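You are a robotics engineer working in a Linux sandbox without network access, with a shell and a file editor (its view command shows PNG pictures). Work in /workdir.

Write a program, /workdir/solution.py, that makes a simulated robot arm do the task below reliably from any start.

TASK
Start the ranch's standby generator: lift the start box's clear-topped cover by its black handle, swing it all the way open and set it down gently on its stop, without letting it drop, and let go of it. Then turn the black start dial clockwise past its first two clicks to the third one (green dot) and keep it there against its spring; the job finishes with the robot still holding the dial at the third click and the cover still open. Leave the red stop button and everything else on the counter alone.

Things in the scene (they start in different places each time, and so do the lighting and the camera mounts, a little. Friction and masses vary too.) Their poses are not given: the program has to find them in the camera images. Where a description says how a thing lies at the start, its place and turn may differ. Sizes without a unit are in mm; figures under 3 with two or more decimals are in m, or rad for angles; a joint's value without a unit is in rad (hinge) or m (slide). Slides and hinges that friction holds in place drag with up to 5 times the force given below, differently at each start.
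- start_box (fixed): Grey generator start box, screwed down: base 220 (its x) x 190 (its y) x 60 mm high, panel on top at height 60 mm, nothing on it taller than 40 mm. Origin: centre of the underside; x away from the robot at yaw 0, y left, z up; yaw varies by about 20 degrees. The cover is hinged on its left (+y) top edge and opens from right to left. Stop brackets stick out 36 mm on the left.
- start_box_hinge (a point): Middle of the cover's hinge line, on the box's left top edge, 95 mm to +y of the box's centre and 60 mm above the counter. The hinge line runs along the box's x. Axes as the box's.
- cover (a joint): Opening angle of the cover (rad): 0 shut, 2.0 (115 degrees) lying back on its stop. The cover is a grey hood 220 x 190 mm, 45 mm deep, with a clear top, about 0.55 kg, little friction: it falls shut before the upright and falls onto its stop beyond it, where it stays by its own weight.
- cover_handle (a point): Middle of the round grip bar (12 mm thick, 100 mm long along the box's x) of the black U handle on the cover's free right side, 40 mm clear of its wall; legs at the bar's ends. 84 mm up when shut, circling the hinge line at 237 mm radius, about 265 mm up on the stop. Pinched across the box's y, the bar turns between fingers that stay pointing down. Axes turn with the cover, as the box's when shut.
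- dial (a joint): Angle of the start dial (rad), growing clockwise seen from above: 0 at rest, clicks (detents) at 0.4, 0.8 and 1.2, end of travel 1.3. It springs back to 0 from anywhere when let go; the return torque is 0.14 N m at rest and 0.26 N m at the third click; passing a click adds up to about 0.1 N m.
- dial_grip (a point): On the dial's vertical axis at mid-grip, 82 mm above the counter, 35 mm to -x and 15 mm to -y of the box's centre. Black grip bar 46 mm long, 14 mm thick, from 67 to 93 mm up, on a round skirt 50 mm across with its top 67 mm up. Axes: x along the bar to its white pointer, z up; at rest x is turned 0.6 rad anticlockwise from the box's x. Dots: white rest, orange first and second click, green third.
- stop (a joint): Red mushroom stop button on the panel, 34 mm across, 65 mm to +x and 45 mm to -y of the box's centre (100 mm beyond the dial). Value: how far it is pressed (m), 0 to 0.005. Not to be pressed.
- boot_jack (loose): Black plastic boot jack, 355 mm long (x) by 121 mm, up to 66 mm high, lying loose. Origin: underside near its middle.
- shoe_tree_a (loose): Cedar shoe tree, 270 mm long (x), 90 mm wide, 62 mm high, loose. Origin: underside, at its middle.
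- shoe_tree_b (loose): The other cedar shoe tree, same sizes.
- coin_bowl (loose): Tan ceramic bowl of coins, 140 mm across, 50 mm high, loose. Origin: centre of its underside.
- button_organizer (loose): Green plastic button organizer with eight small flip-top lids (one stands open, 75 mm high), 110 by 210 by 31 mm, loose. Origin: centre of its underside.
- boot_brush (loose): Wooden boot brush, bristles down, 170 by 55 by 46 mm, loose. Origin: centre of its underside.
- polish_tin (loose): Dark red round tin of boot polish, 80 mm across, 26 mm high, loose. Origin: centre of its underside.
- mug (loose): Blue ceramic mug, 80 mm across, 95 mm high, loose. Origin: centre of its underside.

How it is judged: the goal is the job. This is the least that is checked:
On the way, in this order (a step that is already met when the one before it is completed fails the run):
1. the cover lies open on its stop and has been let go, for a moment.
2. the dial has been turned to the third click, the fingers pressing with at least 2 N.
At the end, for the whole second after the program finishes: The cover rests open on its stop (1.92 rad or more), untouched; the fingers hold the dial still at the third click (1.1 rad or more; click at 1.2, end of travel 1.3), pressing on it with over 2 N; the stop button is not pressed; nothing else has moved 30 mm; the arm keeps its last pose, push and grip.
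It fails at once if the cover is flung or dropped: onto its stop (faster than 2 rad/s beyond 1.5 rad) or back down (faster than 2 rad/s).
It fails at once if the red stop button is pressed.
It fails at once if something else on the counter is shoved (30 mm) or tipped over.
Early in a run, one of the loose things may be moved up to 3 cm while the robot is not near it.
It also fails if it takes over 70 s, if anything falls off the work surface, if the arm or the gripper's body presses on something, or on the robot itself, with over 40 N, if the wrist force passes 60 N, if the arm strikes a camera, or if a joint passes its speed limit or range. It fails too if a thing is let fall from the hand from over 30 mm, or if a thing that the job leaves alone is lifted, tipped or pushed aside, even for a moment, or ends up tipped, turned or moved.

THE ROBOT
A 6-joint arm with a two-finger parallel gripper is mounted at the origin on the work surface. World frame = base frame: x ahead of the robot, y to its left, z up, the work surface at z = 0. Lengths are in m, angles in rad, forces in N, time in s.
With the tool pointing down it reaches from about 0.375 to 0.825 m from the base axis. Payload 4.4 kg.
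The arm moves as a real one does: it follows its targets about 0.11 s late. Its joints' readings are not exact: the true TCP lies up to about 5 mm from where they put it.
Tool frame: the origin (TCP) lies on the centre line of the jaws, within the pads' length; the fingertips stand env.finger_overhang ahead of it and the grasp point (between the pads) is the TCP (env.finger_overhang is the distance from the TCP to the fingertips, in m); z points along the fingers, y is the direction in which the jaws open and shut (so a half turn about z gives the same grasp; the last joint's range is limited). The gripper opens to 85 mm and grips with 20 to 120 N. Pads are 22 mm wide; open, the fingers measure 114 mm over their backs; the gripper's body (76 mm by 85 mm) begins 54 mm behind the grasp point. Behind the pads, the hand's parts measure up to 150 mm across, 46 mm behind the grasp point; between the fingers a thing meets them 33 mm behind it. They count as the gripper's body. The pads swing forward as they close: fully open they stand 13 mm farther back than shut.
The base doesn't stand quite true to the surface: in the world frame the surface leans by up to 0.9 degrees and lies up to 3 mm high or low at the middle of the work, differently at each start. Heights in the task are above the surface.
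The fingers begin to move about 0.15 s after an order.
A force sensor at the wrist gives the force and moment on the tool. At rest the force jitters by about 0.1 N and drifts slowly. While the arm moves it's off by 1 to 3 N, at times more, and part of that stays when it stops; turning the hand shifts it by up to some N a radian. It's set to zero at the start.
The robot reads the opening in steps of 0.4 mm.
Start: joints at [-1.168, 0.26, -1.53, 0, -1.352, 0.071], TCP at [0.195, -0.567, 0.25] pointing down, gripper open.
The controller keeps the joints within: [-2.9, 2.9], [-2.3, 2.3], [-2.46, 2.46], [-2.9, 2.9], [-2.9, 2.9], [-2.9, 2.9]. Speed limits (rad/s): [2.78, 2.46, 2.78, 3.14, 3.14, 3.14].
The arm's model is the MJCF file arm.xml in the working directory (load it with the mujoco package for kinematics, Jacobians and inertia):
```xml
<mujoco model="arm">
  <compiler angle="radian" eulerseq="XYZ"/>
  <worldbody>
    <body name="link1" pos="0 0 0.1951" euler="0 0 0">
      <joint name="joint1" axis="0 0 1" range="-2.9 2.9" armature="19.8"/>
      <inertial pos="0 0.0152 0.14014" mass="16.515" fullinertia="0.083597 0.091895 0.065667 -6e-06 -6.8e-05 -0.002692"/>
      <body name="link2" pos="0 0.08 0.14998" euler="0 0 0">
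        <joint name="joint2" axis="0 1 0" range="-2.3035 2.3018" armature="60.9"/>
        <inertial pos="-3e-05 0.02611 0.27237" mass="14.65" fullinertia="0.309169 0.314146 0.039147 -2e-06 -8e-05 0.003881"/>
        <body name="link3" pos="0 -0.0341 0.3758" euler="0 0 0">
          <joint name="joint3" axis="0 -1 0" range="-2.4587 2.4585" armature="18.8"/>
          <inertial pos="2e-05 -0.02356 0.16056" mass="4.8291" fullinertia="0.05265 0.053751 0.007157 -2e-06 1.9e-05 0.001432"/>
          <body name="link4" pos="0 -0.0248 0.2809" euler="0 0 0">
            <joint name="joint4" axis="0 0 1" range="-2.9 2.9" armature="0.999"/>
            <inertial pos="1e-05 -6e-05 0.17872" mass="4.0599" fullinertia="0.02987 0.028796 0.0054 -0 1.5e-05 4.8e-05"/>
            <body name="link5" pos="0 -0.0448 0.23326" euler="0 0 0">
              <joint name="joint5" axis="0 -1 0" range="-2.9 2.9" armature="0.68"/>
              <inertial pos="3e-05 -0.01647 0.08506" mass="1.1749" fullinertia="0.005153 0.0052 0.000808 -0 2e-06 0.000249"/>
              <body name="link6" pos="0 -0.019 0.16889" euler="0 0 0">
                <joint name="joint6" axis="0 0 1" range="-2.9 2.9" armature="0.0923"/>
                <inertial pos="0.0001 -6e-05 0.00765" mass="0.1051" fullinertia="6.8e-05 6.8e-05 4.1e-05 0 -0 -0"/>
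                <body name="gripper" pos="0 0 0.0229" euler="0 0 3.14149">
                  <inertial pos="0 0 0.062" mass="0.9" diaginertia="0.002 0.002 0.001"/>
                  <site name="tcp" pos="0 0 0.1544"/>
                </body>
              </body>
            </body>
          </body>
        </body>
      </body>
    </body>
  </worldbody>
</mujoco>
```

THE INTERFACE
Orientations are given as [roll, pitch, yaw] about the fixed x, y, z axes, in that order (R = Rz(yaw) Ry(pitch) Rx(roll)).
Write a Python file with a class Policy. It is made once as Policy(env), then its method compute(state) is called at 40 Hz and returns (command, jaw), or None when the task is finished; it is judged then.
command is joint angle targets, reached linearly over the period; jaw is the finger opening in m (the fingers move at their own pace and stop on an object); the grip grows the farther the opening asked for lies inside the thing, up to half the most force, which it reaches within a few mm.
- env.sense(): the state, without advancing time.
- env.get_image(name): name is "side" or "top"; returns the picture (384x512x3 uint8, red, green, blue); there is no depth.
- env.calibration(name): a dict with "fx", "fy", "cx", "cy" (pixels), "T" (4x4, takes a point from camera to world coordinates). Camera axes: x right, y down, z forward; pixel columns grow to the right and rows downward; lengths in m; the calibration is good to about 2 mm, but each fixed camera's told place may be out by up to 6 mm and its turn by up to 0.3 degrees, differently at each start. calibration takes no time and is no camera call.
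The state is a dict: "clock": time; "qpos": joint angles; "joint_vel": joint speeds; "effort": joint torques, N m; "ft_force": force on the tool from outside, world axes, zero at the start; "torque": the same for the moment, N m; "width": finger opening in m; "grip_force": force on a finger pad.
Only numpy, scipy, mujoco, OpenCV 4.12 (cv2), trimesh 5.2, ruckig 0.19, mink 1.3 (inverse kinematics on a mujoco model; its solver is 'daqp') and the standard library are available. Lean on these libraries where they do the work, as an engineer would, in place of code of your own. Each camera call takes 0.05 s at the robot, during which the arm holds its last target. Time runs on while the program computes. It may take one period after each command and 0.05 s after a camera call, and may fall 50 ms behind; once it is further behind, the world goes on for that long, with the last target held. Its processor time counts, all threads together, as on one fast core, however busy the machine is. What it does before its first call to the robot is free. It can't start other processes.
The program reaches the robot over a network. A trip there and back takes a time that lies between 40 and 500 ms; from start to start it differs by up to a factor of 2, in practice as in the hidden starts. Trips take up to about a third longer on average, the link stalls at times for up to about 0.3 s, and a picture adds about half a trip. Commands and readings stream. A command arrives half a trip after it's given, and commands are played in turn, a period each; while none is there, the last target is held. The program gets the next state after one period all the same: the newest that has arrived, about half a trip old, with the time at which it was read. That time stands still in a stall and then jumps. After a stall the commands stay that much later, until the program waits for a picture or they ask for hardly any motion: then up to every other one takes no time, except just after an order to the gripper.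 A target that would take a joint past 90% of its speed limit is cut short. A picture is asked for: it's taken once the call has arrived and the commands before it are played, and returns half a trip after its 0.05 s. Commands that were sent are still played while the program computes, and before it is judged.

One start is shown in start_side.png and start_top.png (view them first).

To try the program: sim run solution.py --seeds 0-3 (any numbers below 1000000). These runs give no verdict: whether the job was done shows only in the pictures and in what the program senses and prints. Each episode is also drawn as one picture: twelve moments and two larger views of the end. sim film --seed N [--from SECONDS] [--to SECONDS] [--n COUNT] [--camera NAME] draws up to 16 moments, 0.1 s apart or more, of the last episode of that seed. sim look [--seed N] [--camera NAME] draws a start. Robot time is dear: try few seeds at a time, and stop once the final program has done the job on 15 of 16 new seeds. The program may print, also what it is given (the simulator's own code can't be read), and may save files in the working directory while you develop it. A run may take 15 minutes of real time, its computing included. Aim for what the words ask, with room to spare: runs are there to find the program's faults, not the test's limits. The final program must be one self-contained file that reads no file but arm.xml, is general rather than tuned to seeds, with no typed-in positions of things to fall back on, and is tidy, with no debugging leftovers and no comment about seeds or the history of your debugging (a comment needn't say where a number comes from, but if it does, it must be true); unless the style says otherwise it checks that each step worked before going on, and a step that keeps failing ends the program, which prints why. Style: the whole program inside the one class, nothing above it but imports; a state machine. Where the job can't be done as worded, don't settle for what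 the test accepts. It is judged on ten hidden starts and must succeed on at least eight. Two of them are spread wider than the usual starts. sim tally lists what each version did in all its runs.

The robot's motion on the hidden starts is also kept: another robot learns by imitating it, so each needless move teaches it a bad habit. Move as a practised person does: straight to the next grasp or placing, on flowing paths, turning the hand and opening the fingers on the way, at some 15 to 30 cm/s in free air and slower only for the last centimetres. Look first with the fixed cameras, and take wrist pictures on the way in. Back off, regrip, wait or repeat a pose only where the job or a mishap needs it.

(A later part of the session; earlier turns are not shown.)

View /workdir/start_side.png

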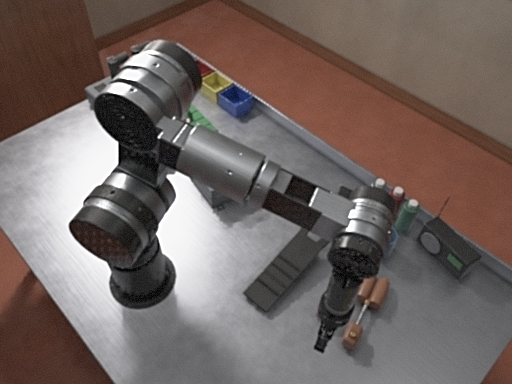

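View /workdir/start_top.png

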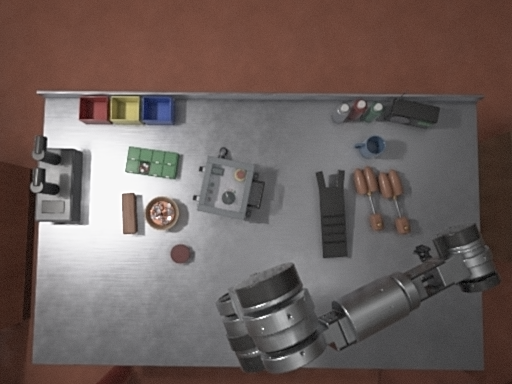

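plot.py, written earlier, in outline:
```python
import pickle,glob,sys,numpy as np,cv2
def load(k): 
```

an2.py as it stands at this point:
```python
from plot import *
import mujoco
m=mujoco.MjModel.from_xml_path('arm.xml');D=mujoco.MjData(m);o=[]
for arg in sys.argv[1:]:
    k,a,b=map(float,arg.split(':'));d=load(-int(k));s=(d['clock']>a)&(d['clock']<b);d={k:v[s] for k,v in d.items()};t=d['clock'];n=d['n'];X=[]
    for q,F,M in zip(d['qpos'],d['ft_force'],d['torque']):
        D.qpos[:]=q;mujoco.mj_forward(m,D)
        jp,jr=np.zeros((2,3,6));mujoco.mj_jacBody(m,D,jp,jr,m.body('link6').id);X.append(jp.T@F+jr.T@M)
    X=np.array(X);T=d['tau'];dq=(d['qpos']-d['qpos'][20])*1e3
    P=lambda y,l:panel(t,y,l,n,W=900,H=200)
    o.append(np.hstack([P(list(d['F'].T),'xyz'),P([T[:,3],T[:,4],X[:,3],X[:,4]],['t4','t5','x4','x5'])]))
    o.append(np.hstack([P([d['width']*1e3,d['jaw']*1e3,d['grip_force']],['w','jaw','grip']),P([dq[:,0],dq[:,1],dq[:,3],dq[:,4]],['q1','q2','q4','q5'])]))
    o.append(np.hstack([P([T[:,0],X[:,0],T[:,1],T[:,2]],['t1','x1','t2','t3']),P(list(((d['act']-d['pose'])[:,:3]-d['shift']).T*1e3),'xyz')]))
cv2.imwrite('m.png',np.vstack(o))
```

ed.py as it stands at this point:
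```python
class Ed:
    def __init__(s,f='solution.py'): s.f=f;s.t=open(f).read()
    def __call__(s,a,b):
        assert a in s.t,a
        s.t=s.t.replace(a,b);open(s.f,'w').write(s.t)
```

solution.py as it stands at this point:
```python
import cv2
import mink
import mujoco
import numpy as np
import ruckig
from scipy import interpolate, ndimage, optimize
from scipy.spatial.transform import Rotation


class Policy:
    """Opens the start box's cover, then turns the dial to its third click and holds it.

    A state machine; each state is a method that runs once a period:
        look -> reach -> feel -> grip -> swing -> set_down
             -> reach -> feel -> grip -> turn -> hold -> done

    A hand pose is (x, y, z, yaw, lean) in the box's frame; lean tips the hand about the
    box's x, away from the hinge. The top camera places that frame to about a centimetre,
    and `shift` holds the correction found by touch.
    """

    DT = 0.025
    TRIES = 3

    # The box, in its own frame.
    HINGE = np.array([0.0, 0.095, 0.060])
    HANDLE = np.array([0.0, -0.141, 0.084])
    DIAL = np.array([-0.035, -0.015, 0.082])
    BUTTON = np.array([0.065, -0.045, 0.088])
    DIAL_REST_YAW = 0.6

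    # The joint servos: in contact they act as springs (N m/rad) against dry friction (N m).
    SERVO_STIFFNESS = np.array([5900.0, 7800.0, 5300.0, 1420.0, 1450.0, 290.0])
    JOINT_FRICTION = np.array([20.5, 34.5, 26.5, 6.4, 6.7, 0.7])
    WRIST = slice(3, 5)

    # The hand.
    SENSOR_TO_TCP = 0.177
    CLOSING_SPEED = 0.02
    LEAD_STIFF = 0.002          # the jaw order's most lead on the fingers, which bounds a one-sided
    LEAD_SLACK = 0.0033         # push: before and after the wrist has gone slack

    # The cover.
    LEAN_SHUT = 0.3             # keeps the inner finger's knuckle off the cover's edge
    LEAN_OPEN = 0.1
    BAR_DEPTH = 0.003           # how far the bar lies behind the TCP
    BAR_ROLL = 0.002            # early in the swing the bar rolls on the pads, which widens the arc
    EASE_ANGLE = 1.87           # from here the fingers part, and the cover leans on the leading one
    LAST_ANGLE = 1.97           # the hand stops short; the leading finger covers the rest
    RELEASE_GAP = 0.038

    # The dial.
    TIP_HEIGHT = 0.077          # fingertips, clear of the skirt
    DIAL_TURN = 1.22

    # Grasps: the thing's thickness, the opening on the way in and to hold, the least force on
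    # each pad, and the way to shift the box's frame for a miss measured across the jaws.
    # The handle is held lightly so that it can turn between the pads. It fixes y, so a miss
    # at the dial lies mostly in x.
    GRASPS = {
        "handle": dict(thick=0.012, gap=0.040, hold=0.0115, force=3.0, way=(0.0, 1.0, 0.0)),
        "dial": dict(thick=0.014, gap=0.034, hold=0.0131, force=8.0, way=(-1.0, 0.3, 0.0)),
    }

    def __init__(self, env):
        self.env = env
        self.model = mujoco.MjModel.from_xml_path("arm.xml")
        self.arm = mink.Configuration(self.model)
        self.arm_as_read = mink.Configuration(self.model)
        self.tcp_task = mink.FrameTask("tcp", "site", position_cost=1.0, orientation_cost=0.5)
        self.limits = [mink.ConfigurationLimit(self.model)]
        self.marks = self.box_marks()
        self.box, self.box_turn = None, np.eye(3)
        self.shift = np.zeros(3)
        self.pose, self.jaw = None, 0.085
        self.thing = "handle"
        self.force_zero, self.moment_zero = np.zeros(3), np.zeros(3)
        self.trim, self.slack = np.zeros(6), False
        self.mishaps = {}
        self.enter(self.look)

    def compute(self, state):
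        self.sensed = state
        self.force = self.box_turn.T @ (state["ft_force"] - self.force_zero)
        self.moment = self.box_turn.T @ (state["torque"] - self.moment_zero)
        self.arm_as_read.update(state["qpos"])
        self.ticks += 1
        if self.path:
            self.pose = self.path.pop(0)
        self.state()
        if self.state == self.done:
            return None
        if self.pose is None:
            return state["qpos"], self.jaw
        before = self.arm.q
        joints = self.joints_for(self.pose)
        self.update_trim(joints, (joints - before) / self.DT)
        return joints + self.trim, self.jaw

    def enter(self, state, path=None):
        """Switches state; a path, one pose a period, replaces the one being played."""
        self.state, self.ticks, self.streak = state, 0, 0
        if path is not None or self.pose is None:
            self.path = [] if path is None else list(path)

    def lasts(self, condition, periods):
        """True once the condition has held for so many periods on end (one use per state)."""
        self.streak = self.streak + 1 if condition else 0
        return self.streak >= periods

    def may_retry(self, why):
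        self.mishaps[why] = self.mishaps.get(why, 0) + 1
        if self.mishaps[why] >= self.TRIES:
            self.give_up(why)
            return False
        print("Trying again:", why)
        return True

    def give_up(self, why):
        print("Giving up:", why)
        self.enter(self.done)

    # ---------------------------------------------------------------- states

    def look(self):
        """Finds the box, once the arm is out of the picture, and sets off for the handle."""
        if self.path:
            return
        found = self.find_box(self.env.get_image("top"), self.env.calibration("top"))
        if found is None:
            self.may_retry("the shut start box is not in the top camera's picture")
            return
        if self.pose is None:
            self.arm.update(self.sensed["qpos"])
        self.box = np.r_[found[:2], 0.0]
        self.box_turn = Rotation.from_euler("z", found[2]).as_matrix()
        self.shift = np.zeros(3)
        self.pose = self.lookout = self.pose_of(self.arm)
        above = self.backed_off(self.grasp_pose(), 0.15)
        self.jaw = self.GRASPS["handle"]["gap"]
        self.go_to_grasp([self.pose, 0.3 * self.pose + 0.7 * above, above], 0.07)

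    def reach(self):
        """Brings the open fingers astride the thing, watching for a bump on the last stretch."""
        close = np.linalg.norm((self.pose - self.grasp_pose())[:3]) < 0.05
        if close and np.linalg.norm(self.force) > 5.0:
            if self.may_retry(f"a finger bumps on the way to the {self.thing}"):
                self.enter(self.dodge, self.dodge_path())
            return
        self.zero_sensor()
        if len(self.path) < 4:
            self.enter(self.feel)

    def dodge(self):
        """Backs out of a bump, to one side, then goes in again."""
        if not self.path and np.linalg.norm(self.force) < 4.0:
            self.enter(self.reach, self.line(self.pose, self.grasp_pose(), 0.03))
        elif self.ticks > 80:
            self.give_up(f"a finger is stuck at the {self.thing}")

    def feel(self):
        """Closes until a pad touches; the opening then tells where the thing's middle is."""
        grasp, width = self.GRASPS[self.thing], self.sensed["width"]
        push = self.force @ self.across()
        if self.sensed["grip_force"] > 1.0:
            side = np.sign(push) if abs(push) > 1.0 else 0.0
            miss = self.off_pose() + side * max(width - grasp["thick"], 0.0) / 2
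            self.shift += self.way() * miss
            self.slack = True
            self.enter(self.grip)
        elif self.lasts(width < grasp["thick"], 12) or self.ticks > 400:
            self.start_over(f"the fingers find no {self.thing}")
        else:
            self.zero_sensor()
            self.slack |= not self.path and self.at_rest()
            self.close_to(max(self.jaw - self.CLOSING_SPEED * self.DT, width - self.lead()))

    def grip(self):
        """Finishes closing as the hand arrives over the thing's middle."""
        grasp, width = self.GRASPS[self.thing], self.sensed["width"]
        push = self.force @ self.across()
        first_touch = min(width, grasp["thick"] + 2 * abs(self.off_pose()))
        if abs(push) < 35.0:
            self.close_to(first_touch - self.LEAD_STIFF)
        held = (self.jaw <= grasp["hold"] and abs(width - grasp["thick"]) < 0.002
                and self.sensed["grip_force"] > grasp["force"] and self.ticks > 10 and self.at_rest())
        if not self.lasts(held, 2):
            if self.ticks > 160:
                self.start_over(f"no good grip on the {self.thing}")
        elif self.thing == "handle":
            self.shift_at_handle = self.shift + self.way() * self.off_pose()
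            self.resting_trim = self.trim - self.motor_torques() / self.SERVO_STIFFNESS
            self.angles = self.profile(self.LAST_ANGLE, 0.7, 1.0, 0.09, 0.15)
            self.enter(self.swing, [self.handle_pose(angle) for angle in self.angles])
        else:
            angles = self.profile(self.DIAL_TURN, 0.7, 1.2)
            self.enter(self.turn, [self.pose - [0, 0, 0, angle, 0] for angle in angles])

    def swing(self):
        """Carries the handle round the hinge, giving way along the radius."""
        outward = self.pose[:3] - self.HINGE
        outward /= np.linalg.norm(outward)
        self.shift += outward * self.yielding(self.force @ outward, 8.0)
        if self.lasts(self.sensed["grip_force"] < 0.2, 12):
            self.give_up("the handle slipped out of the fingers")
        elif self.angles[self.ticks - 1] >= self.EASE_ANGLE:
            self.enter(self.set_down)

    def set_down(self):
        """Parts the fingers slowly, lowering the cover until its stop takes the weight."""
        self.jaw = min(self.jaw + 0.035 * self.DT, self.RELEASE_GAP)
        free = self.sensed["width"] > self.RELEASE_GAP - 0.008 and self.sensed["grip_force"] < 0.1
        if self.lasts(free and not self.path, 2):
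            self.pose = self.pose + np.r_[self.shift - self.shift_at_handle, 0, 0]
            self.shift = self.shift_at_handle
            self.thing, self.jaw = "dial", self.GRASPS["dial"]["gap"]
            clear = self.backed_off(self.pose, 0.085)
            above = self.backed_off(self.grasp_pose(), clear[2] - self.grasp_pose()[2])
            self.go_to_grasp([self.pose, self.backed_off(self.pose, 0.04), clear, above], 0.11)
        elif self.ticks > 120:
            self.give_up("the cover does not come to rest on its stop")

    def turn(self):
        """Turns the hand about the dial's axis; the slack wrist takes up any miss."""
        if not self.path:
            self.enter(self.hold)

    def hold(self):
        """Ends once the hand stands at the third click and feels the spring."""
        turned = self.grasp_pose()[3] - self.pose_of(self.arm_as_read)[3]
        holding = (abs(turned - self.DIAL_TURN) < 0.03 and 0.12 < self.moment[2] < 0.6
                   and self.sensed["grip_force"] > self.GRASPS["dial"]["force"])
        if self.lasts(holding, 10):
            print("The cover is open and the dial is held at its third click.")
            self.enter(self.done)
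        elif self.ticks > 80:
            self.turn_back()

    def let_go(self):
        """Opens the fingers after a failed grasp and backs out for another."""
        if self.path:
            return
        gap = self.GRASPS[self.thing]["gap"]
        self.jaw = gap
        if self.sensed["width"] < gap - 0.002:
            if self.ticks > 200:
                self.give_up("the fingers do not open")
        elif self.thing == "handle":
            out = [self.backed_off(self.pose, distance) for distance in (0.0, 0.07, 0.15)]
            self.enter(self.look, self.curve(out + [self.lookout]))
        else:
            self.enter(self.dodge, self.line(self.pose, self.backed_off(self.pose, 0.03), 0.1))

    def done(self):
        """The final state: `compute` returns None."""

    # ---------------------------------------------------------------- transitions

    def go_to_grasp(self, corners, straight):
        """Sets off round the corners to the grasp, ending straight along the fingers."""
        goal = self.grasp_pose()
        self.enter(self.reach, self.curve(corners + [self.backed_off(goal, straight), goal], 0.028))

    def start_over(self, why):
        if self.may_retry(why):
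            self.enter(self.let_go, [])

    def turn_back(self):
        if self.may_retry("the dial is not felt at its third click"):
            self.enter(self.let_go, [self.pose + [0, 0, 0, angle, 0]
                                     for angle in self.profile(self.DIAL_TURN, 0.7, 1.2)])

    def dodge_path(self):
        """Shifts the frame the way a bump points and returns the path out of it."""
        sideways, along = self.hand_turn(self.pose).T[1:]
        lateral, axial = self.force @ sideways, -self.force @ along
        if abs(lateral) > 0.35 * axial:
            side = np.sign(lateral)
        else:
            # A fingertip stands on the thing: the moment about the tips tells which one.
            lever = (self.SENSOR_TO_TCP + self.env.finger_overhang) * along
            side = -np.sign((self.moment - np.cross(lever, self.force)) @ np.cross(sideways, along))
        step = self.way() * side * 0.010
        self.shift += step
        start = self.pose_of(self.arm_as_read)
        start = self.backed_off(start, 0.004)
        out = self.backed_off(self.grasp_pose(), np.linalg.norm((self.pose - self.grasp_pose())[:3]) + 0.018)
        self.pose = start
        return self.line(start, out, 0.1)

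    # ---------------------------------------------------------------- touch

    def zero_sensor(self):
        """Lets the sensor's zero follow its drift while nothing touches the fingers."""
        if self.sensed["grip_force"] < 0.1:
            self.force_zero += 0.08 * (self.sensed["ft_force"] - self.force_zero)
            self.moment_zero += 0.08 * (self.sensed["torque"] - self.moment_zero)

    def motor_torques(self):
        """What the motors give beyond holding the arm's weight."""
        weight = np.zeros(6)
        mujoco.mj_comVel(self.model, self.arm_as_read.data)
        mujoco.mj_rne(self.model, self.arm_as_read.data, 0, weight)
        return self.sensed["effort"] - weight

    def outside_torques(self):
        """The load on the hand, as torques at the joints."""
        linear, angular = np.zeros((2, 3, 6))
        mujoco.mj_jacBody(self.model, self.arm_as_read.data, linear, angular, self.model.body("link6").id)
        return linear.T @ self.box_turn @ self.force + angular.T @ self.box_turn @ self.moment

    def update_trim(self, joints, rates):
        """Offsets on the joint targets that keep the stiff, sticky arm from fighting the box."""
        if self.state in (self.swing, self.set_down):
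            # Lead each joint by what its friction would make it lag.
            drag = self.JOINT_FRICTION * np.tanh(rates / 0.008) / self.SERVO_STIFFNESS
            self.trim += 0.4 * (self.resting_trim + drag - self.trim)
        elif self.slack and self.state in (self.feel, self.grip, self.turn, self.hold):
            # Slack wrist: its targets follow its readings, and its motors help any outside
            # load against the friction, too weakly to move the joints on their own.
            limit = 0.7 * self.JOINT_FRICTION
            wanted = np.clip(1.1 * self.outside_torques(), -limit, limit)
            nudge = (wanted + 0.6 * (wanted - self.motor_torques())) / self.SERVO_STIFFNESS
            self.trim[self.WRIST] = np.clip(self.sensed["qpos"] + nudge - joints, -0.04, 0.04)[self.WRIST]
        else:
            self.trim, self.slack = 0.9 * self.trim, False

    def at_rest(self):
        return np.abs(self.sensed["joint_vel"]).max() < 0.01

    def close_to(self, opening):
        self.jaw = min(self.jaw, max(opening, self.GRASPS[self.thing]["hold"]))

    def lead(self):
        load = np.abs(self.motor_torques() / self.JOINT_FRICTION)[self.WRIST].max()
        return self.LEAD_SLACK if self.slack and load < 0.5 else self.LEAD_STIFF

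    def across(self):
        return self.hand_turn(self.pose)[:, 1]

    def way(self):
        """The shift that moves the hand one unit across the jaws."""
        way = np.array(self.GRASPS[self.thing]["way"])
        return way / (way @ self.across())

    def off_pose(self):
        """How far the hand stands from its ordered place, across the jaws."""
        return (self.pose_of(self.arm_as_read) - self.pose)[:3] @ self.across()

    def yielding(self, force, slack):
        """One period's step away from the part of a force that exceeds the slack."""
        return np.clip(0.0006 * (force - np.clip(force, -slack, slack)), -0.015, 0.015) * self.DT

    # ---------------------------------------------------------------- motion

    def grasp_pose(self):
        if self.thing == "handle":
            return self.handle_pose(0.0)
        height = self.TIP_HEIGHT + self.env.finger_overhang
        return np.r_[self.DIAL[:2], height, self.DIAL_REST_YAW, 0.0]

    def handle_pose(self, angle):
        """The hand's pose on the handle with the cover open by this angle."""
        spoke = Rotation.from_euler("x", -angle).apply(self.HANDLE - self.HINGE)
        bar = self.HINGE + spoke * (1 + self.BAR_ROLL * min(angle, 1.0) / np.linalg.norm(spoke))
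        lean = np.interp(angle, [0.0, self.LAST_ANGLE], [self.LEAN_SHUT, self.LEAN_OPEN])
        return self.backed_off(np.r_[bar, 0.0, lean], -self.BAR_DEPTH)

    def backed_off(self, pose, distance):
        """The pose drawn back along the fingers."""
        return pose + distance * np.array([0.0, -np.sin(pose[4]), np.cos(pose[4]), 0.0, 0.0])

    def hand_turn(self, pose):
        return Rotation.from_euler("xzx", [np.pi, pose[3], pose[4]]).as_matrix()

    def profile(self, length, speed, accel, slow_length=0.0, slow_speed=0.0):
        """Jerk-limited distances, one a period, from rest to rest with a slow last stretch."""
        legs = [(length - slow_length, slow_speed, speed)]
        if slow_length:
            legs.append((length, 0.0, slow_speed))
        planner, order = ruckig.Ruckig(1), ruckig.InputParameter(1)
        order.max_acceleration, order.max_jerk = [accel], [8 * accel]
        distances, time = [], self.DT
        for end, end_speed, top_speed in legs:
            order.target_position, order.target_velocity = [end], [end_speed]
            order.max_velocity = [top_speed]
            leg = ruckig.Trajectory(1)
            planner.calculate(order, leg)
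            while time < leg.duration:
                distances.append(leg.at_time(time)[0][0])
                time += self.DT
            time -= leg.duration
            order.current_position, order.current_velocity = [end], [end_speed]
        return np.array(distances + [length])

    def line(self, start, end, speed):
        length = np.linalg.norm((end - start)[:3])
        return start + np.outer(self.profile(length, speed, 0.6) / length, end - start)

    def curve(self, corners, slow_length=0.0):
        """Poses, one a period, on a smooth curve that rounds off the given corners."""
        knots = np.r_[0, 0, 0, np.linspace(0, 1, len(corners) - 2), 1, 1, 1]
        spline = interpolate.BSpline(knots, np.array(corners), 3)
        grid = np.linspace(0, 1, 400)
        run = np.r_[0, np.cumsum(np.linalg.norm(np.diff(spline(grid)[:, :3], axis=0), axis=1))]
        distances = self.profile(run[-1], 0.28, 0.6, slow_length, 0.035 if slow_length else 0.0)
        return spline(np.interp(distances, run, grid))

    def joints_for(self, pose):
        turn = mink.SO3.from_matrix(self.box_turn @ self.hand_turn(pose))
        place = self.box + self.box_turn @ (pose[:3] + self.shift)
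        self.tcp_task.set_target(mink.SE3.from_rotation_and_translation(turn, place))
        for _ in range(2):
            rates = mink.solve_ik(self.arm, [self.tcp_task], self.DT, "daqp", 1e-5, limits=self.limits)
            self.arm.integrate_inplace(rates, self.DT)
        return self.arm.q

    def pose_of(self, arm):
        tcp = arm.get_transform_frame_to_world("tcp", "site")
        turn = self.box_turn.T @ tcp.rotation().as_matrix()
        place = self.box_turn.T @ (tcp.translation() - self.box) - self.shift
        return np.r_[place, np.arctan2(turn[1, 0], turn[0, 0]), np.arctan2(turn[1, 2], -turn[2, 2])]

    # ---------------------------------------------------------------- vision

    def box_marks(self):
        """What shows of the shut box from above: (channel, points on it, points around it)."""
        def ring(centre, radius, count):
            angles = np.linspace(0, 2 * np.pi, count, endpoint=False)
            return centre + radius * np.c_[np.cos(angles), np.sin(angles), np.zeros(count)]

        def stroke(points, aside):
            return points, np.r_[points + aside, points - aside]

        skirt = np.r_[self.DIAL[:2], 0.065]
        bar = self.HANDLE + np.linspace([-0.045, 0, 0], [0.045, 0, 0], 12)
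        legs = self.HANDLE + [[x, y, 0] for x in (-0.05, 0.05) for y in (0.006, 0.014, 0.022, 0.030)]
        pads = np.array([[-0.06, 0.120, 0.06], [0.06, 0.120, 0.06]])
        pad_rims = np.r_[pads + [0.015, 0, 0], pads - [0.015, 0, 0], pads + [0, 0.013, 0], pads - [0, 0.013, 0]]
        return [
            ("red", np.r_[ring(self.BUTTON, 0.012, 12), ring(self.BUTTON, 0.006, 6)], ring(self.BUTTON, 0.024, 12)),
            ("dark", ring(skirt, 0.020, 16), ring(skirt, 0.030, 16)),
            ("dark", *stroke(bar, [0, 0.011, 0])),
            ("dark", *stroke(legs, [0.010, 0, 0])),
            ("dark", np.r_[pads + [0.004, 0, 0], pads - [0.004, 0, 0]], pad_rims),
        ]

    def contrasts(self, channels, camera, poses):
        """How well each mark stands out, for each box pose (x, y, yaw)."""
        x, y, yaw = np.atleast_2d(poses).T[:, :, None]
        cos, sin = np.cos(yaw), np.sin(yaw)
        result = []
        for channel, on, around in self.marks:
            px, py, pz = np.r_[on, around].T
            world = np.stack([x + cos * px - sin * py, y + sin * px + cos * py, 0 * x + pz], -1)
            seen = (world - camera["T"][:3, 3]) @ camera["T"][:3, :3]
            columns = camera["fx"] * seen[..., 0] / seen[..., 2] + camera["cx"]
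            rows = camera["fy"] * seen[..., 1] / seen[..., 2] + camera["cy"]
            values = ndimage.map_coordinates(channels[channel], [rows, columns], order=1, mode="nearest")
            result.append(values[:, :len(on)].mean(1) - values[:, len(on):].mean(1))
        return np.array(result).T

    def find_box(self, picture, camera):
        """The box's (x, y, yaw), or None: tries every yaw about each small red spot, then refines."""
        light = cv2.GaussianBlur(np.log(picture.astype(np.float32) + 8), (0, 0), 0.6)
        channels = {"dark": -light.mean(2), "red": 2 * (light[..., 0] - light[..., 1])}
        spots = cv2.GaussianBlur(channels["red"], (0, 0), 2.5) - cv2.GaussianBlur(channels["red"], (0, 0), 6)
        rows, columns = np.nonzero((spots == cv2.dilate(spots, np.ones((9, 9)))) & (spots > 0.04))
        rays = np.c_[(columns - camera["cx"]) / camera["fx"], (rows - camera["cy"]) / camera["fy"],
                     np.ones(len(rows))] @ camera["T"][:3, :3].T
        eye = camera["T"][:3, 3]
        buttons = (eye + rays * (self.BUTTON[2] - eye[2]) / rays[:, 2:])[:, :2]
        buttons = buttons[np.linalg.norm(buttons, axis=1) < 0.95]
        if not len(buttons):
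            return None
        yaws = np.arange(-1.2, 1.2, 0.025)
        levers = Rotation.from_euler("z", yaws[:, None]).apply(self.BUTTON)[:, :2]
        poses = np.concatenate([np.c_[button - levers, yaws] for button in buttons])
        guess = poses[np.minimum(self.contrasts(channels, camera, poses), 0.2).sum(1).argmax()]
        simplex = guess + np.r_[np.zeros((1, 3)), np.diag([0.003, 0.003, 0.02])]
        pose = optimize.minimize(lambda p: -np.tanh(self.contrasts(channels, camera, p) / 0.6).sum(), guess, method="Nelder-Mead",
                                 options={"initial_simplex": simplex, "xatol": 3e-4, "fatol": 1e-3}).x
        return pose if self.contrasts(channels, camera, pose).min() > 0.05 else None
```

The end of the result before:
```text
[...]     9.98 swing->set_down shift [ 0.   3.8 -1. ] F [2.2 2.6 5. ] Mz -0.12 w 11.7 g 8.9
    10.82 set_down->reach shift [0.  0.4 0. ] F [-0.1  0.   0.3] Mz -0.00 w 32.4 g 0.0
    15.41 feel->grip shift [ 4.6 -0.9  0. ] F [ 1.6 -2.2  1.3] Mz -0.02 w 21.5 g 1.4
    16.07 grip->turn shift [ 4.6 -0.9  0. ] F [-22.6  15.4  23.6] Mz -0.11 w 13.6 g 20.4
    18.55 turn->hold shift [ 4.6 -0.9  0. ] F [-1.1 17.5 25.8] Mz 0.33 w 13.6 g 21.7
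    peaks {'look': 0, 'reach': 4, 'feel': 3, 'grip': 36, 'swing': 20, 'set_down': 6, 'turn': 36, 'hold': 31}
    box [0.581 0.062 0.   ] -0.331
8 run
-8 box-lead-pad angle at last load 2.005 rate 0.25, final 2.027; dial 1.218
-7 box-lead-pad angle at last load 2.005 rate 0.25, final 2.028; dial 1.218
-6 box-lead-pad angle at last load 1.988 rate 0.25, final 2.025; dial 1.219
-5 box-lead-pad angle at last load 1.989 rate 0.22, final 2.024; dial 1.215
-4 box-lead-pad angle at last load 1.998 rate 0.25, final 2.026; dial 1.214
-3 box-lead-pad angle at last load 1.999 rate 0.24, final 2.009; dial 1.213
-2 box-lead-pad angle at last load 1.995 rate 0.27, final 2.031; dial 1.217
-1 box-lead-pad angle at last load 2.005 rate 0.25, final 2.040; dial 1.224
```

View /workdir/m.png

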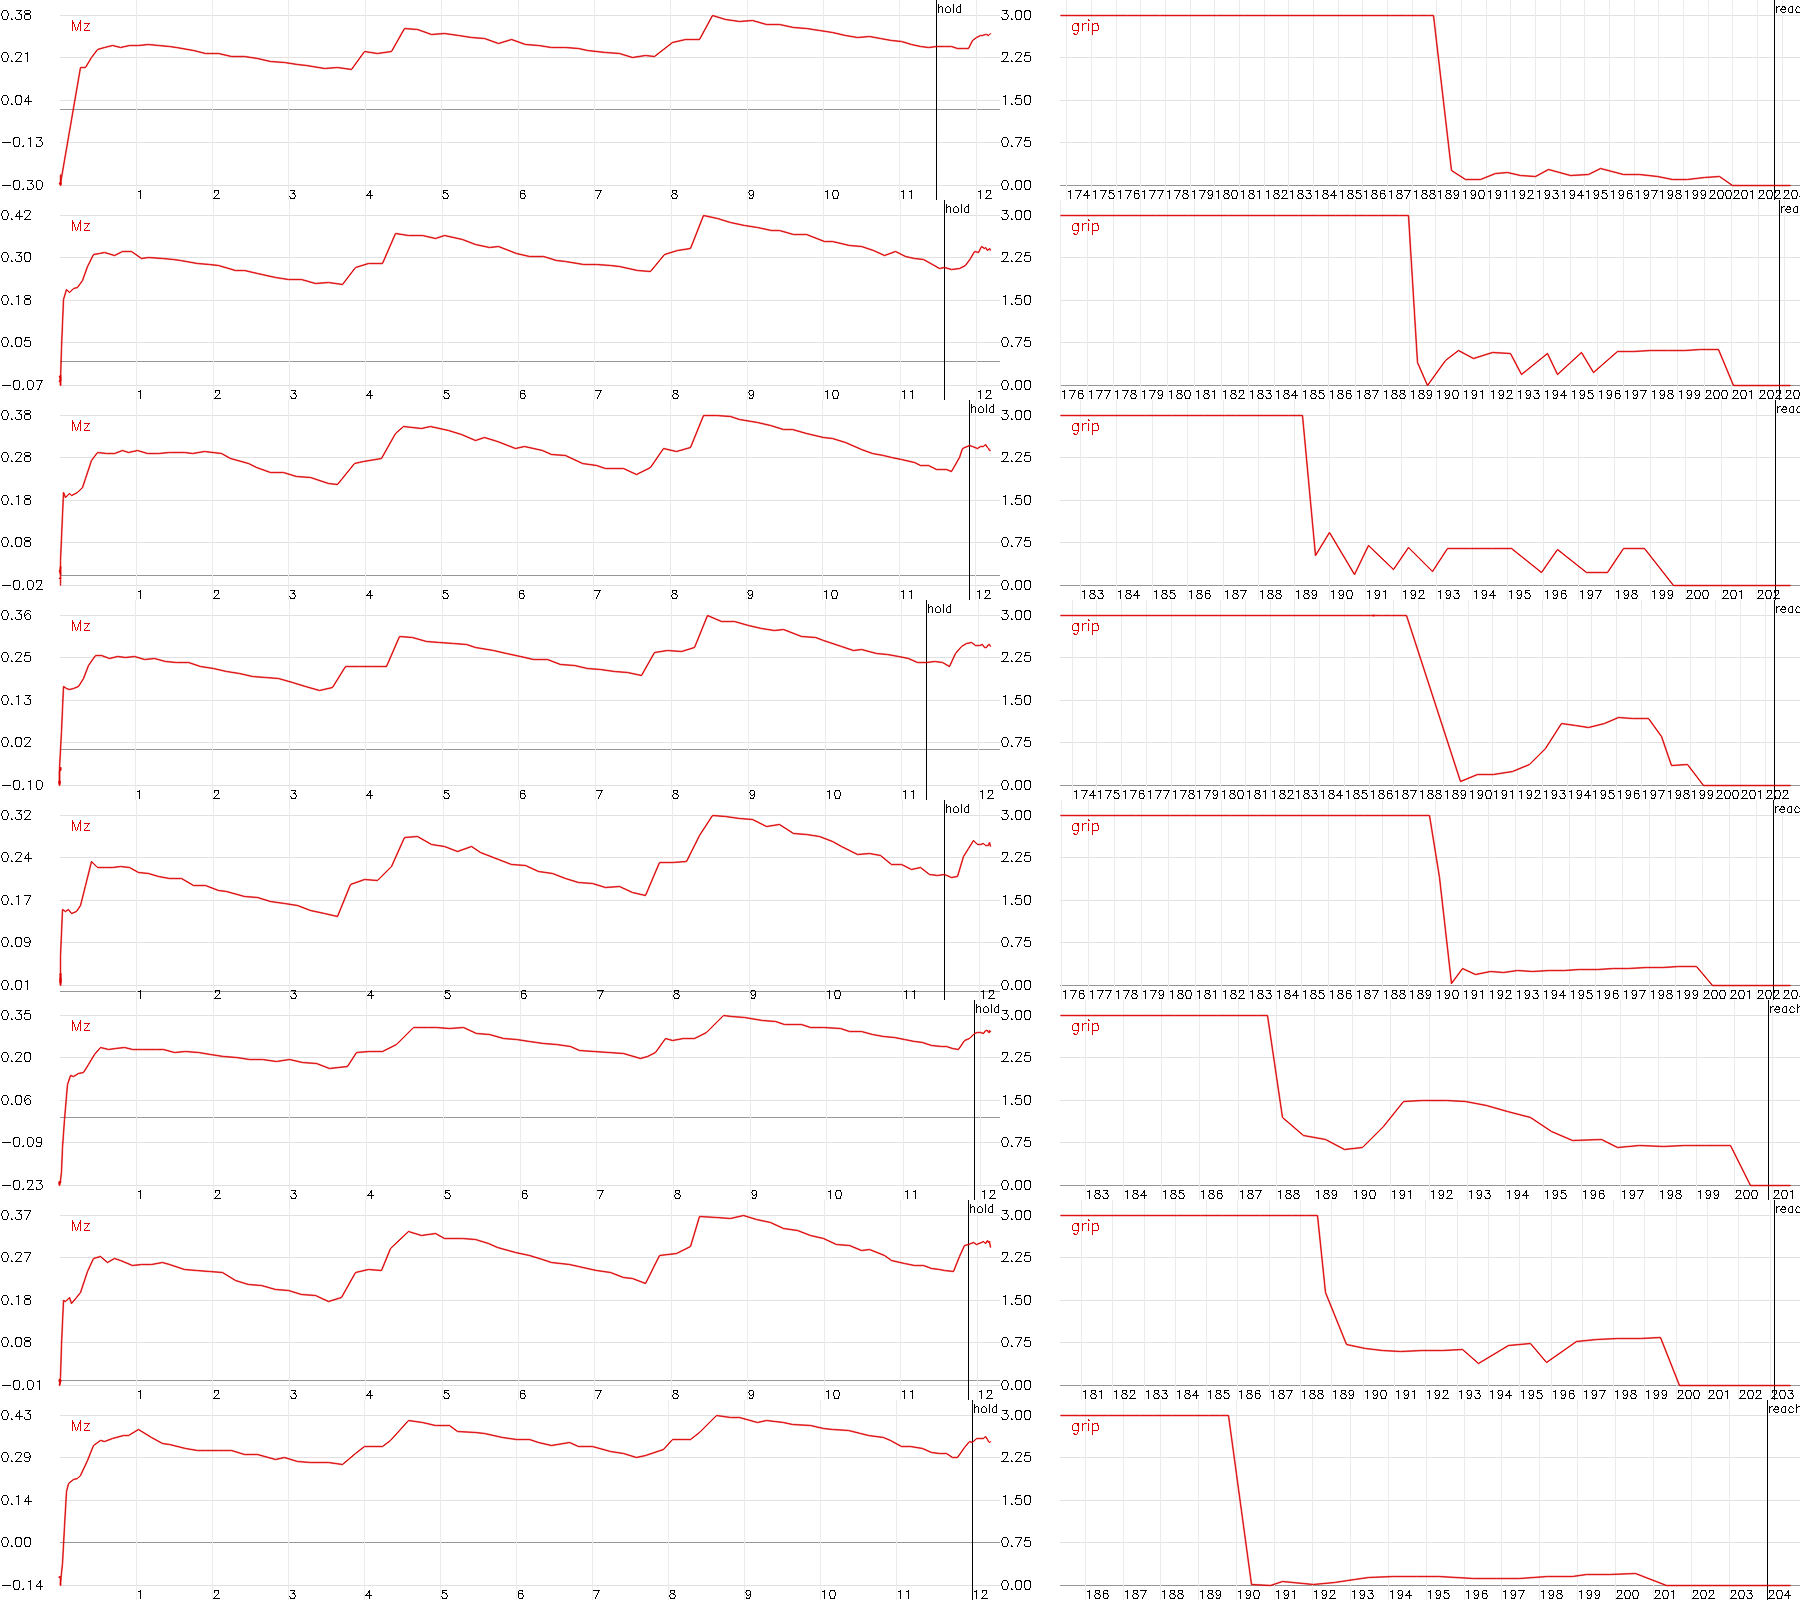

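```bash
cd /workdir; cat > an4.py <<'E'
from plot import *
for k in range(-int(sys.argv[1]),0):
    d=load(k);n=d['n'];t=d['clock'];f=np.nonzero(n=='feel')[0];out=[]
    for ii in np.split(f,np.nonzero(np.diff(f)>1)[0]+1):
        lead=(d['width']-d['jaw'])[ii]*1e3
        i0=ii[0];w=d['width'][ii];j=d['jaw'][ii];mid=(w[0]+w[-1])/2
        out.append('T %.1f rate %.1f lead %.1f delay %.2f load %.2f'%(t[ii[-1]]-t[i0],(w[0]-w[-1])/(t[ii[-1]]-t[i0])*1e3,np.median(lead),(np.argmax(w<mid)-np.argmax(j<mid))*.025,np.median(abs(d['tau'][ii,3:5]).max(1))))
    print(k,out,'stalls',np.diff(t)[1:][np.diff(t)[1:]>.06].round(2),'reach grip',d['grip_force'][n=='reach'].max().round(2),'cpu',d['cpu'][1:].max().round(4))
E
python an4.py 8; python an2.py 1:3.5:9 2:3.5:9 3:3.5:9
```

```text
-8 ['T 4.4 rate 6.2 lead 3.3 delay 0.48 load 0.28', 'T 3.3 rate 5.9 lead 3.3 delay 0.48 load 0.43'] stalls [0.25 0.07 0.17 0.18 0.2 ] reach grip 0.0 cpu 0.0114
-7 ['T 3.6 rate 7.1 lead 3.3 delay 0.45 load 0.07', 'T 2.6 rate 5.6 lead 3.3 delay 0.45 load 1.02'] stalls [0.23 0.11] reach grip 0.0 cpu 0.0079
-6 ['T 2.5 rate 9.0 lead 3.3 delay 0.33 load 0.58', 'T 2.2 rate 7.8 lead 3.3 delay 0.35 load 1.04'] stalls [0.07 0.09 0.13] reach grip 0.0 cpu 0.0138
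-5 ['T 3.8 rate 7.4 lead 3.3 delay 0.40 load 0.13', 'T 3.6 rate 5.5 lead 3.3 delay 0.50 load 0.87'] stalls [0.17 0.28 0.09 0.08] reach grip 0.0 cpu 0.0112
-4 ['T 4.0 rate 6.3 lead 3.3 delay 0.43 load 0.25', 'T 3.2 rate 6.1 lead 3.3 delay 0.45 load 0.55'] stalls [0.25 0.23 0.1  0.15] reach grip 0.0 cpu 0.0149
-3 ['T 2.0 rate 10.5 lead 3.3 delay 0.28 load 1.00', 'T 1.4 rate 9.7 lead 3.2 delay 0.28 load 1.92'] stalls [0.08 0.08] reach grip 0.0 cpu 0.0254
-2 ['T 2.5 rate 7.9 lead 3.3 delay 0.35 load 0.52', 'T 2.5 rate 8.1 lead 3.3 delay 0.35 load 0.66'] stalls [0.16 0.15 0.08 0.16 0.07] reach grip 0.0 cpu 0.0261
-1 ['T 2.5 rate 11.2 lead 3.3 delay 0.25 load 0.79', 'T 1.6 rate 7.8 lead 3.1 delay 0.33 load 1.42'] stalls [0.12] reach grip 0.0 cpu 0.019
```

```bash
cd /workdir; python - <<'E'
from ed import Ed
R=Ed()
R('''            self.slack |= not self.path and self.at_rest()
            self.close_to(max(self.jaw - self.CLOSING_SPEED * self.DT, width - self.lead()))
''','''            # Closing only once the arm is seen to stand lets the link work off late commands.
            self.slack |= self.at_rest()
            if self.slack:
                self.close_to(max(self.jaw - self.CLOSING_SPEED * self.DT, width - self.lead()))
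''')
R("if self.slack and load < 0.5","if load < 0.5")
R('''        close = np.linalg.norm((self.pose - self.grasp_pose())[:3]) < 0.05
        if close and''','''        if self.to_go() < 0.22:
            self.jaw = self.GRASPS[self.thing]["gap"]
        if self.to_go() < 0.05 and''')
R("if len(self.path) < 4:","if not self.path:")
R('''        self.jaw = self.GRASPS["handle"]["gap"]
''','')
R('self.thing, self.jaw = "dial", self.GRASPS["dial"]["gap"]','self.thing = "dial"')
R("RELEASE_GAP = 0.038","RELEASE_GAP = 0.044")
R("DIAL_TURN = 1.22","DIAL_TURN = 1.21")
R("    SENSOR_TO_TCP = 0.177\n","")
a=R.t.index('        sideways, along = self.hand_turn');b=R.t.index('    # ---------------------------------------------------------------- touch')
R(R.t[a:b],'''        self.shift = self.shift + self.way() * np.sign(self.force @ self.across()) * 0.010
        self.pose = self.backed_off(self.pose_of(self.arm_as_read), 0.004)
        return self.line(self.pose, self.backed_off(self.grasp_pose(), self.to_go() + 0.008), 0.1)

''')
R('''    def handle_pose(self''','''    def to_go(self):
        return np.linalg.norm((self.pose - self.grasp_pose())[:3])

    def handle_pose(self''')
R('''        self.shift = np.zeros(3)
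        self.pose = self.lookout''','''        self.shift = np.array([0.0, -self.AIM_OUTSIDE, 0.0])
        self.pose = self.lookout''')
R("    BAR_DEPTH =","    AIM_OUTSIDE = 0.002         # there is less room on the cover's side of the bar\n    BAR_DEPTH =")
R('''        self.box, self.box_turn = None, np.eye(3)
        self.shift = np.zeros(3)
        self.pose, self.jaw = None, 0.085
        self.thing = "handle"
''','''        self.box, self.box_turn = None, np.eye(3)
        self.shift, self.shift_at_handle = np.zeros(3), None
        self.pose, self.lookout, self.jaw = None, None, 0.085
        self.path, self.angles = [], None
        self.thing = "handle"
''')
R("self.trim, self.slack = np.zeros(6), False\n        self.mishaps","self.trim, self.resting_trim, self.slack = np.zeros(6), None, False\n        self.mishaps")
R('''        if path is not None or self.pose is None:
            self.path = [] if path is None else list(path)
''','''        if path is not None:
            self.path = list(path)
''')
a=R.t.index('        guess = poses[')
R(R.t[a:],'''        guess = poses[np.minimum(self.contrasts(channels, camera, poses), 0.2).sum(1).argmax()]
        simplex = guess + np.r_[np.zeros((1, 3)), np.diag([0.003, 0.003, 0.02])]
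        pose = optimize.minimize(lambda p: -np.tanh(self.contrasts(channels, camera, p) / 0.6).sum(),
                                 guess, method="Nelder-Mead",
                                 options={"initial_simplex": simplex, "xatol": 3e-4, "fatol": 1e-3}).x
        # Glare may wash out one mark; the others must all show.
        return pose if np.sort(self.contrasts(channels, camera, pose)[0])[1] > 0.1 else None
''')
E
cat > geo.py <<'E'
from solution import *
class E: finger_overhang=.019
p=Policy(E);q0=np.array([-1.168,.26,-1.53,0,-1.352,.071])
for x,y,yaw in[(.55,.05,0),(.66,.22,-.65),(.62,.18,-.62),(.66,.22,.65),(.43,-.12,-.65),(.43,.2,.65),(.43,0,-.7),(.66,-.12,.7)]:
    p.thing='handle';p.arm.update(q0);p.box=np.array([x,y,0]);p.box_turn=Rotation.from_euler('z',yaw).as_matrix();p.pose=p.pose_of(p.arm)
    ab=p.backed_off(p.grasp_pose(),.15);p.go_to_grasp([p.pose,.3*p.pose+.7*ab,ab],.07);P=list(p.path);A=np.array(P)
    P+=[p.handle_pose(a) for a in p.profile(1.97,.7,1,.09,.15)];p.pose=P[-1];p.thing='dial'
    cl=p.backed_off(p.pose,.085);ab=p.backed_off(p.grasp_pose(),cl[2]-p.grasp_pose()[2]);p.go_to_grasp([p.pose,p.backed_off(p.pose,.04),cl,ab],.11);B=np.array(p.path);P+=p.path
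    P+=[P[-1]-[0,0,0,a,0] for a in p.profile(1.21,.7,1.2)];Q=[];e=[]
    for a in P: Q.append(p.joints_for(a));e.append(np.linalg.norm((p.pose_of(p.arm)-a)[:3]))
    Q=np.array(Q);print(x,y,yaw,'err mm %.2f'%(max(e)*1e3),'vmax',(abs(np.diff(Q,axis=0)).max(0)*40).round(2),'q3',Q[:,2].max().round(2),Q[:,2].min().round(2),'q6',abs(Q[:,5]).max().round(2))
print(((B[:30:2,1:3]-B[0,1:3])*1e3).round().T);print(((B[-62::4,1:4]-B[-1,1:4])*1e3).round().T);print(((A[-62::4,:]-A[-1,:])*1e3).round().T)
E
python geo.py
mkdir -p looks; for s in $(seq 100 159); do f=$(sim look --seed $s --camera top | sed 's/picture: //'); mv $f looks/$s.png; done; python -c "
import cv2;print(cv2.imread('looks/100.png').shape)"
```

```text
0.55 0.05 0 err mm 0.00 vmax [0.44 0.31 0.48 0.18 0.56 1.13] q3 -1.45 -1.92 q6 0.76
0.66 0.22 -0.65 err mm 7.74 vmax [ 0.55  8.34 14.93  0.15  6.53  0.86] q3 0.2 -1.99 q6 1.68
0.62 0.18 -0.62 err mm 0.00 vmax [0.55 0.78 1.03 0.16 0.55 0.87] q3 -0.66 -2.01 q6 1.61
0.66 0.22 0.65 err mm 0.00 vmax [0.5  0.61 0.78 0.13 0.51 1.12] q3 -0.73 -1.67 q6 0.9
0.43 -0.12 -0.65 err mm 0.00 vmax [0.4  0.46 0.58 0.27 0.61 1.1 ] q3 -1.53 -2.21 q6 1.09
0.43 0.2 0.65 err mm 0.00 vmax [0.53 0.36 0.4  0.16 0.6  1.27] q3 -1.53 -2.12 q6 0.77
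0.43 0 -0.7 err mm 0.00 vmax [0.54 0.56 0.67 0.2  0.64 0.97] q3 -1.53 -2.39 q6 1.45
0.66 -0.12 0.7 err mm 45.96 vmax [ 0.47 21.23 37.27  1.17 15.82  3.22] q3 1.7 -1.53 q6 1.47
[[  0.  -0.  -0.  -0.  -1.  -1.  -2.  -4.  -6. -11. -18. -30. -42. -56.
  -70.]
 [  0.   0.   2.   4.   8.  14.  21.  29.  39.  50.  60.  68.  73.  76.
   79.]]
[[  5.   2.   1.   0.   0.   0.   0.   0.   0.   0.   0.   0.   0.   0.
    0.   0.]
 [138. 110.  83.  61.  45.  34.  29.  25.  22.  18.  15.  11.   8.   4.
    1.   0.]
 [-13.  -6.  -2.  -1.  -0.  -0.  -0.  -0.  -0.  -0.  -0.  -0.  -0.  -0.
   -0.   0.]]
[[ -37.  -16.   -5.   -2.   -1.   -0.   -0.   -0.   -0.   -0.   -0.   -0.
    -0.   -0.   -0.   -0.]
 [ -29.  -28.  -23.  -17.  -13.  -10.   -8.   -7.   -6.   -5.   -4.   -3.
    -2.   -1.   -0.   -0.]
 [ 120.  102.   78.   57.   42.   32.   27.   24.   21.   17.   14.   11.
     7.    4.    1.    0.]
 [-111.  -49.  -16.   -5.   -2.   -1.   -0.   -0.   -0.   -0.   -0.   -0.
    -0.   -0.   -0.   -0.]
 [ -17.   -8.   -2.   -1.   -0.   -0.   -0.   -0.   -0.   -0.   -0.   -0.
    -0.   -0.   -0.    0.]]
(384, 512, 3)
```

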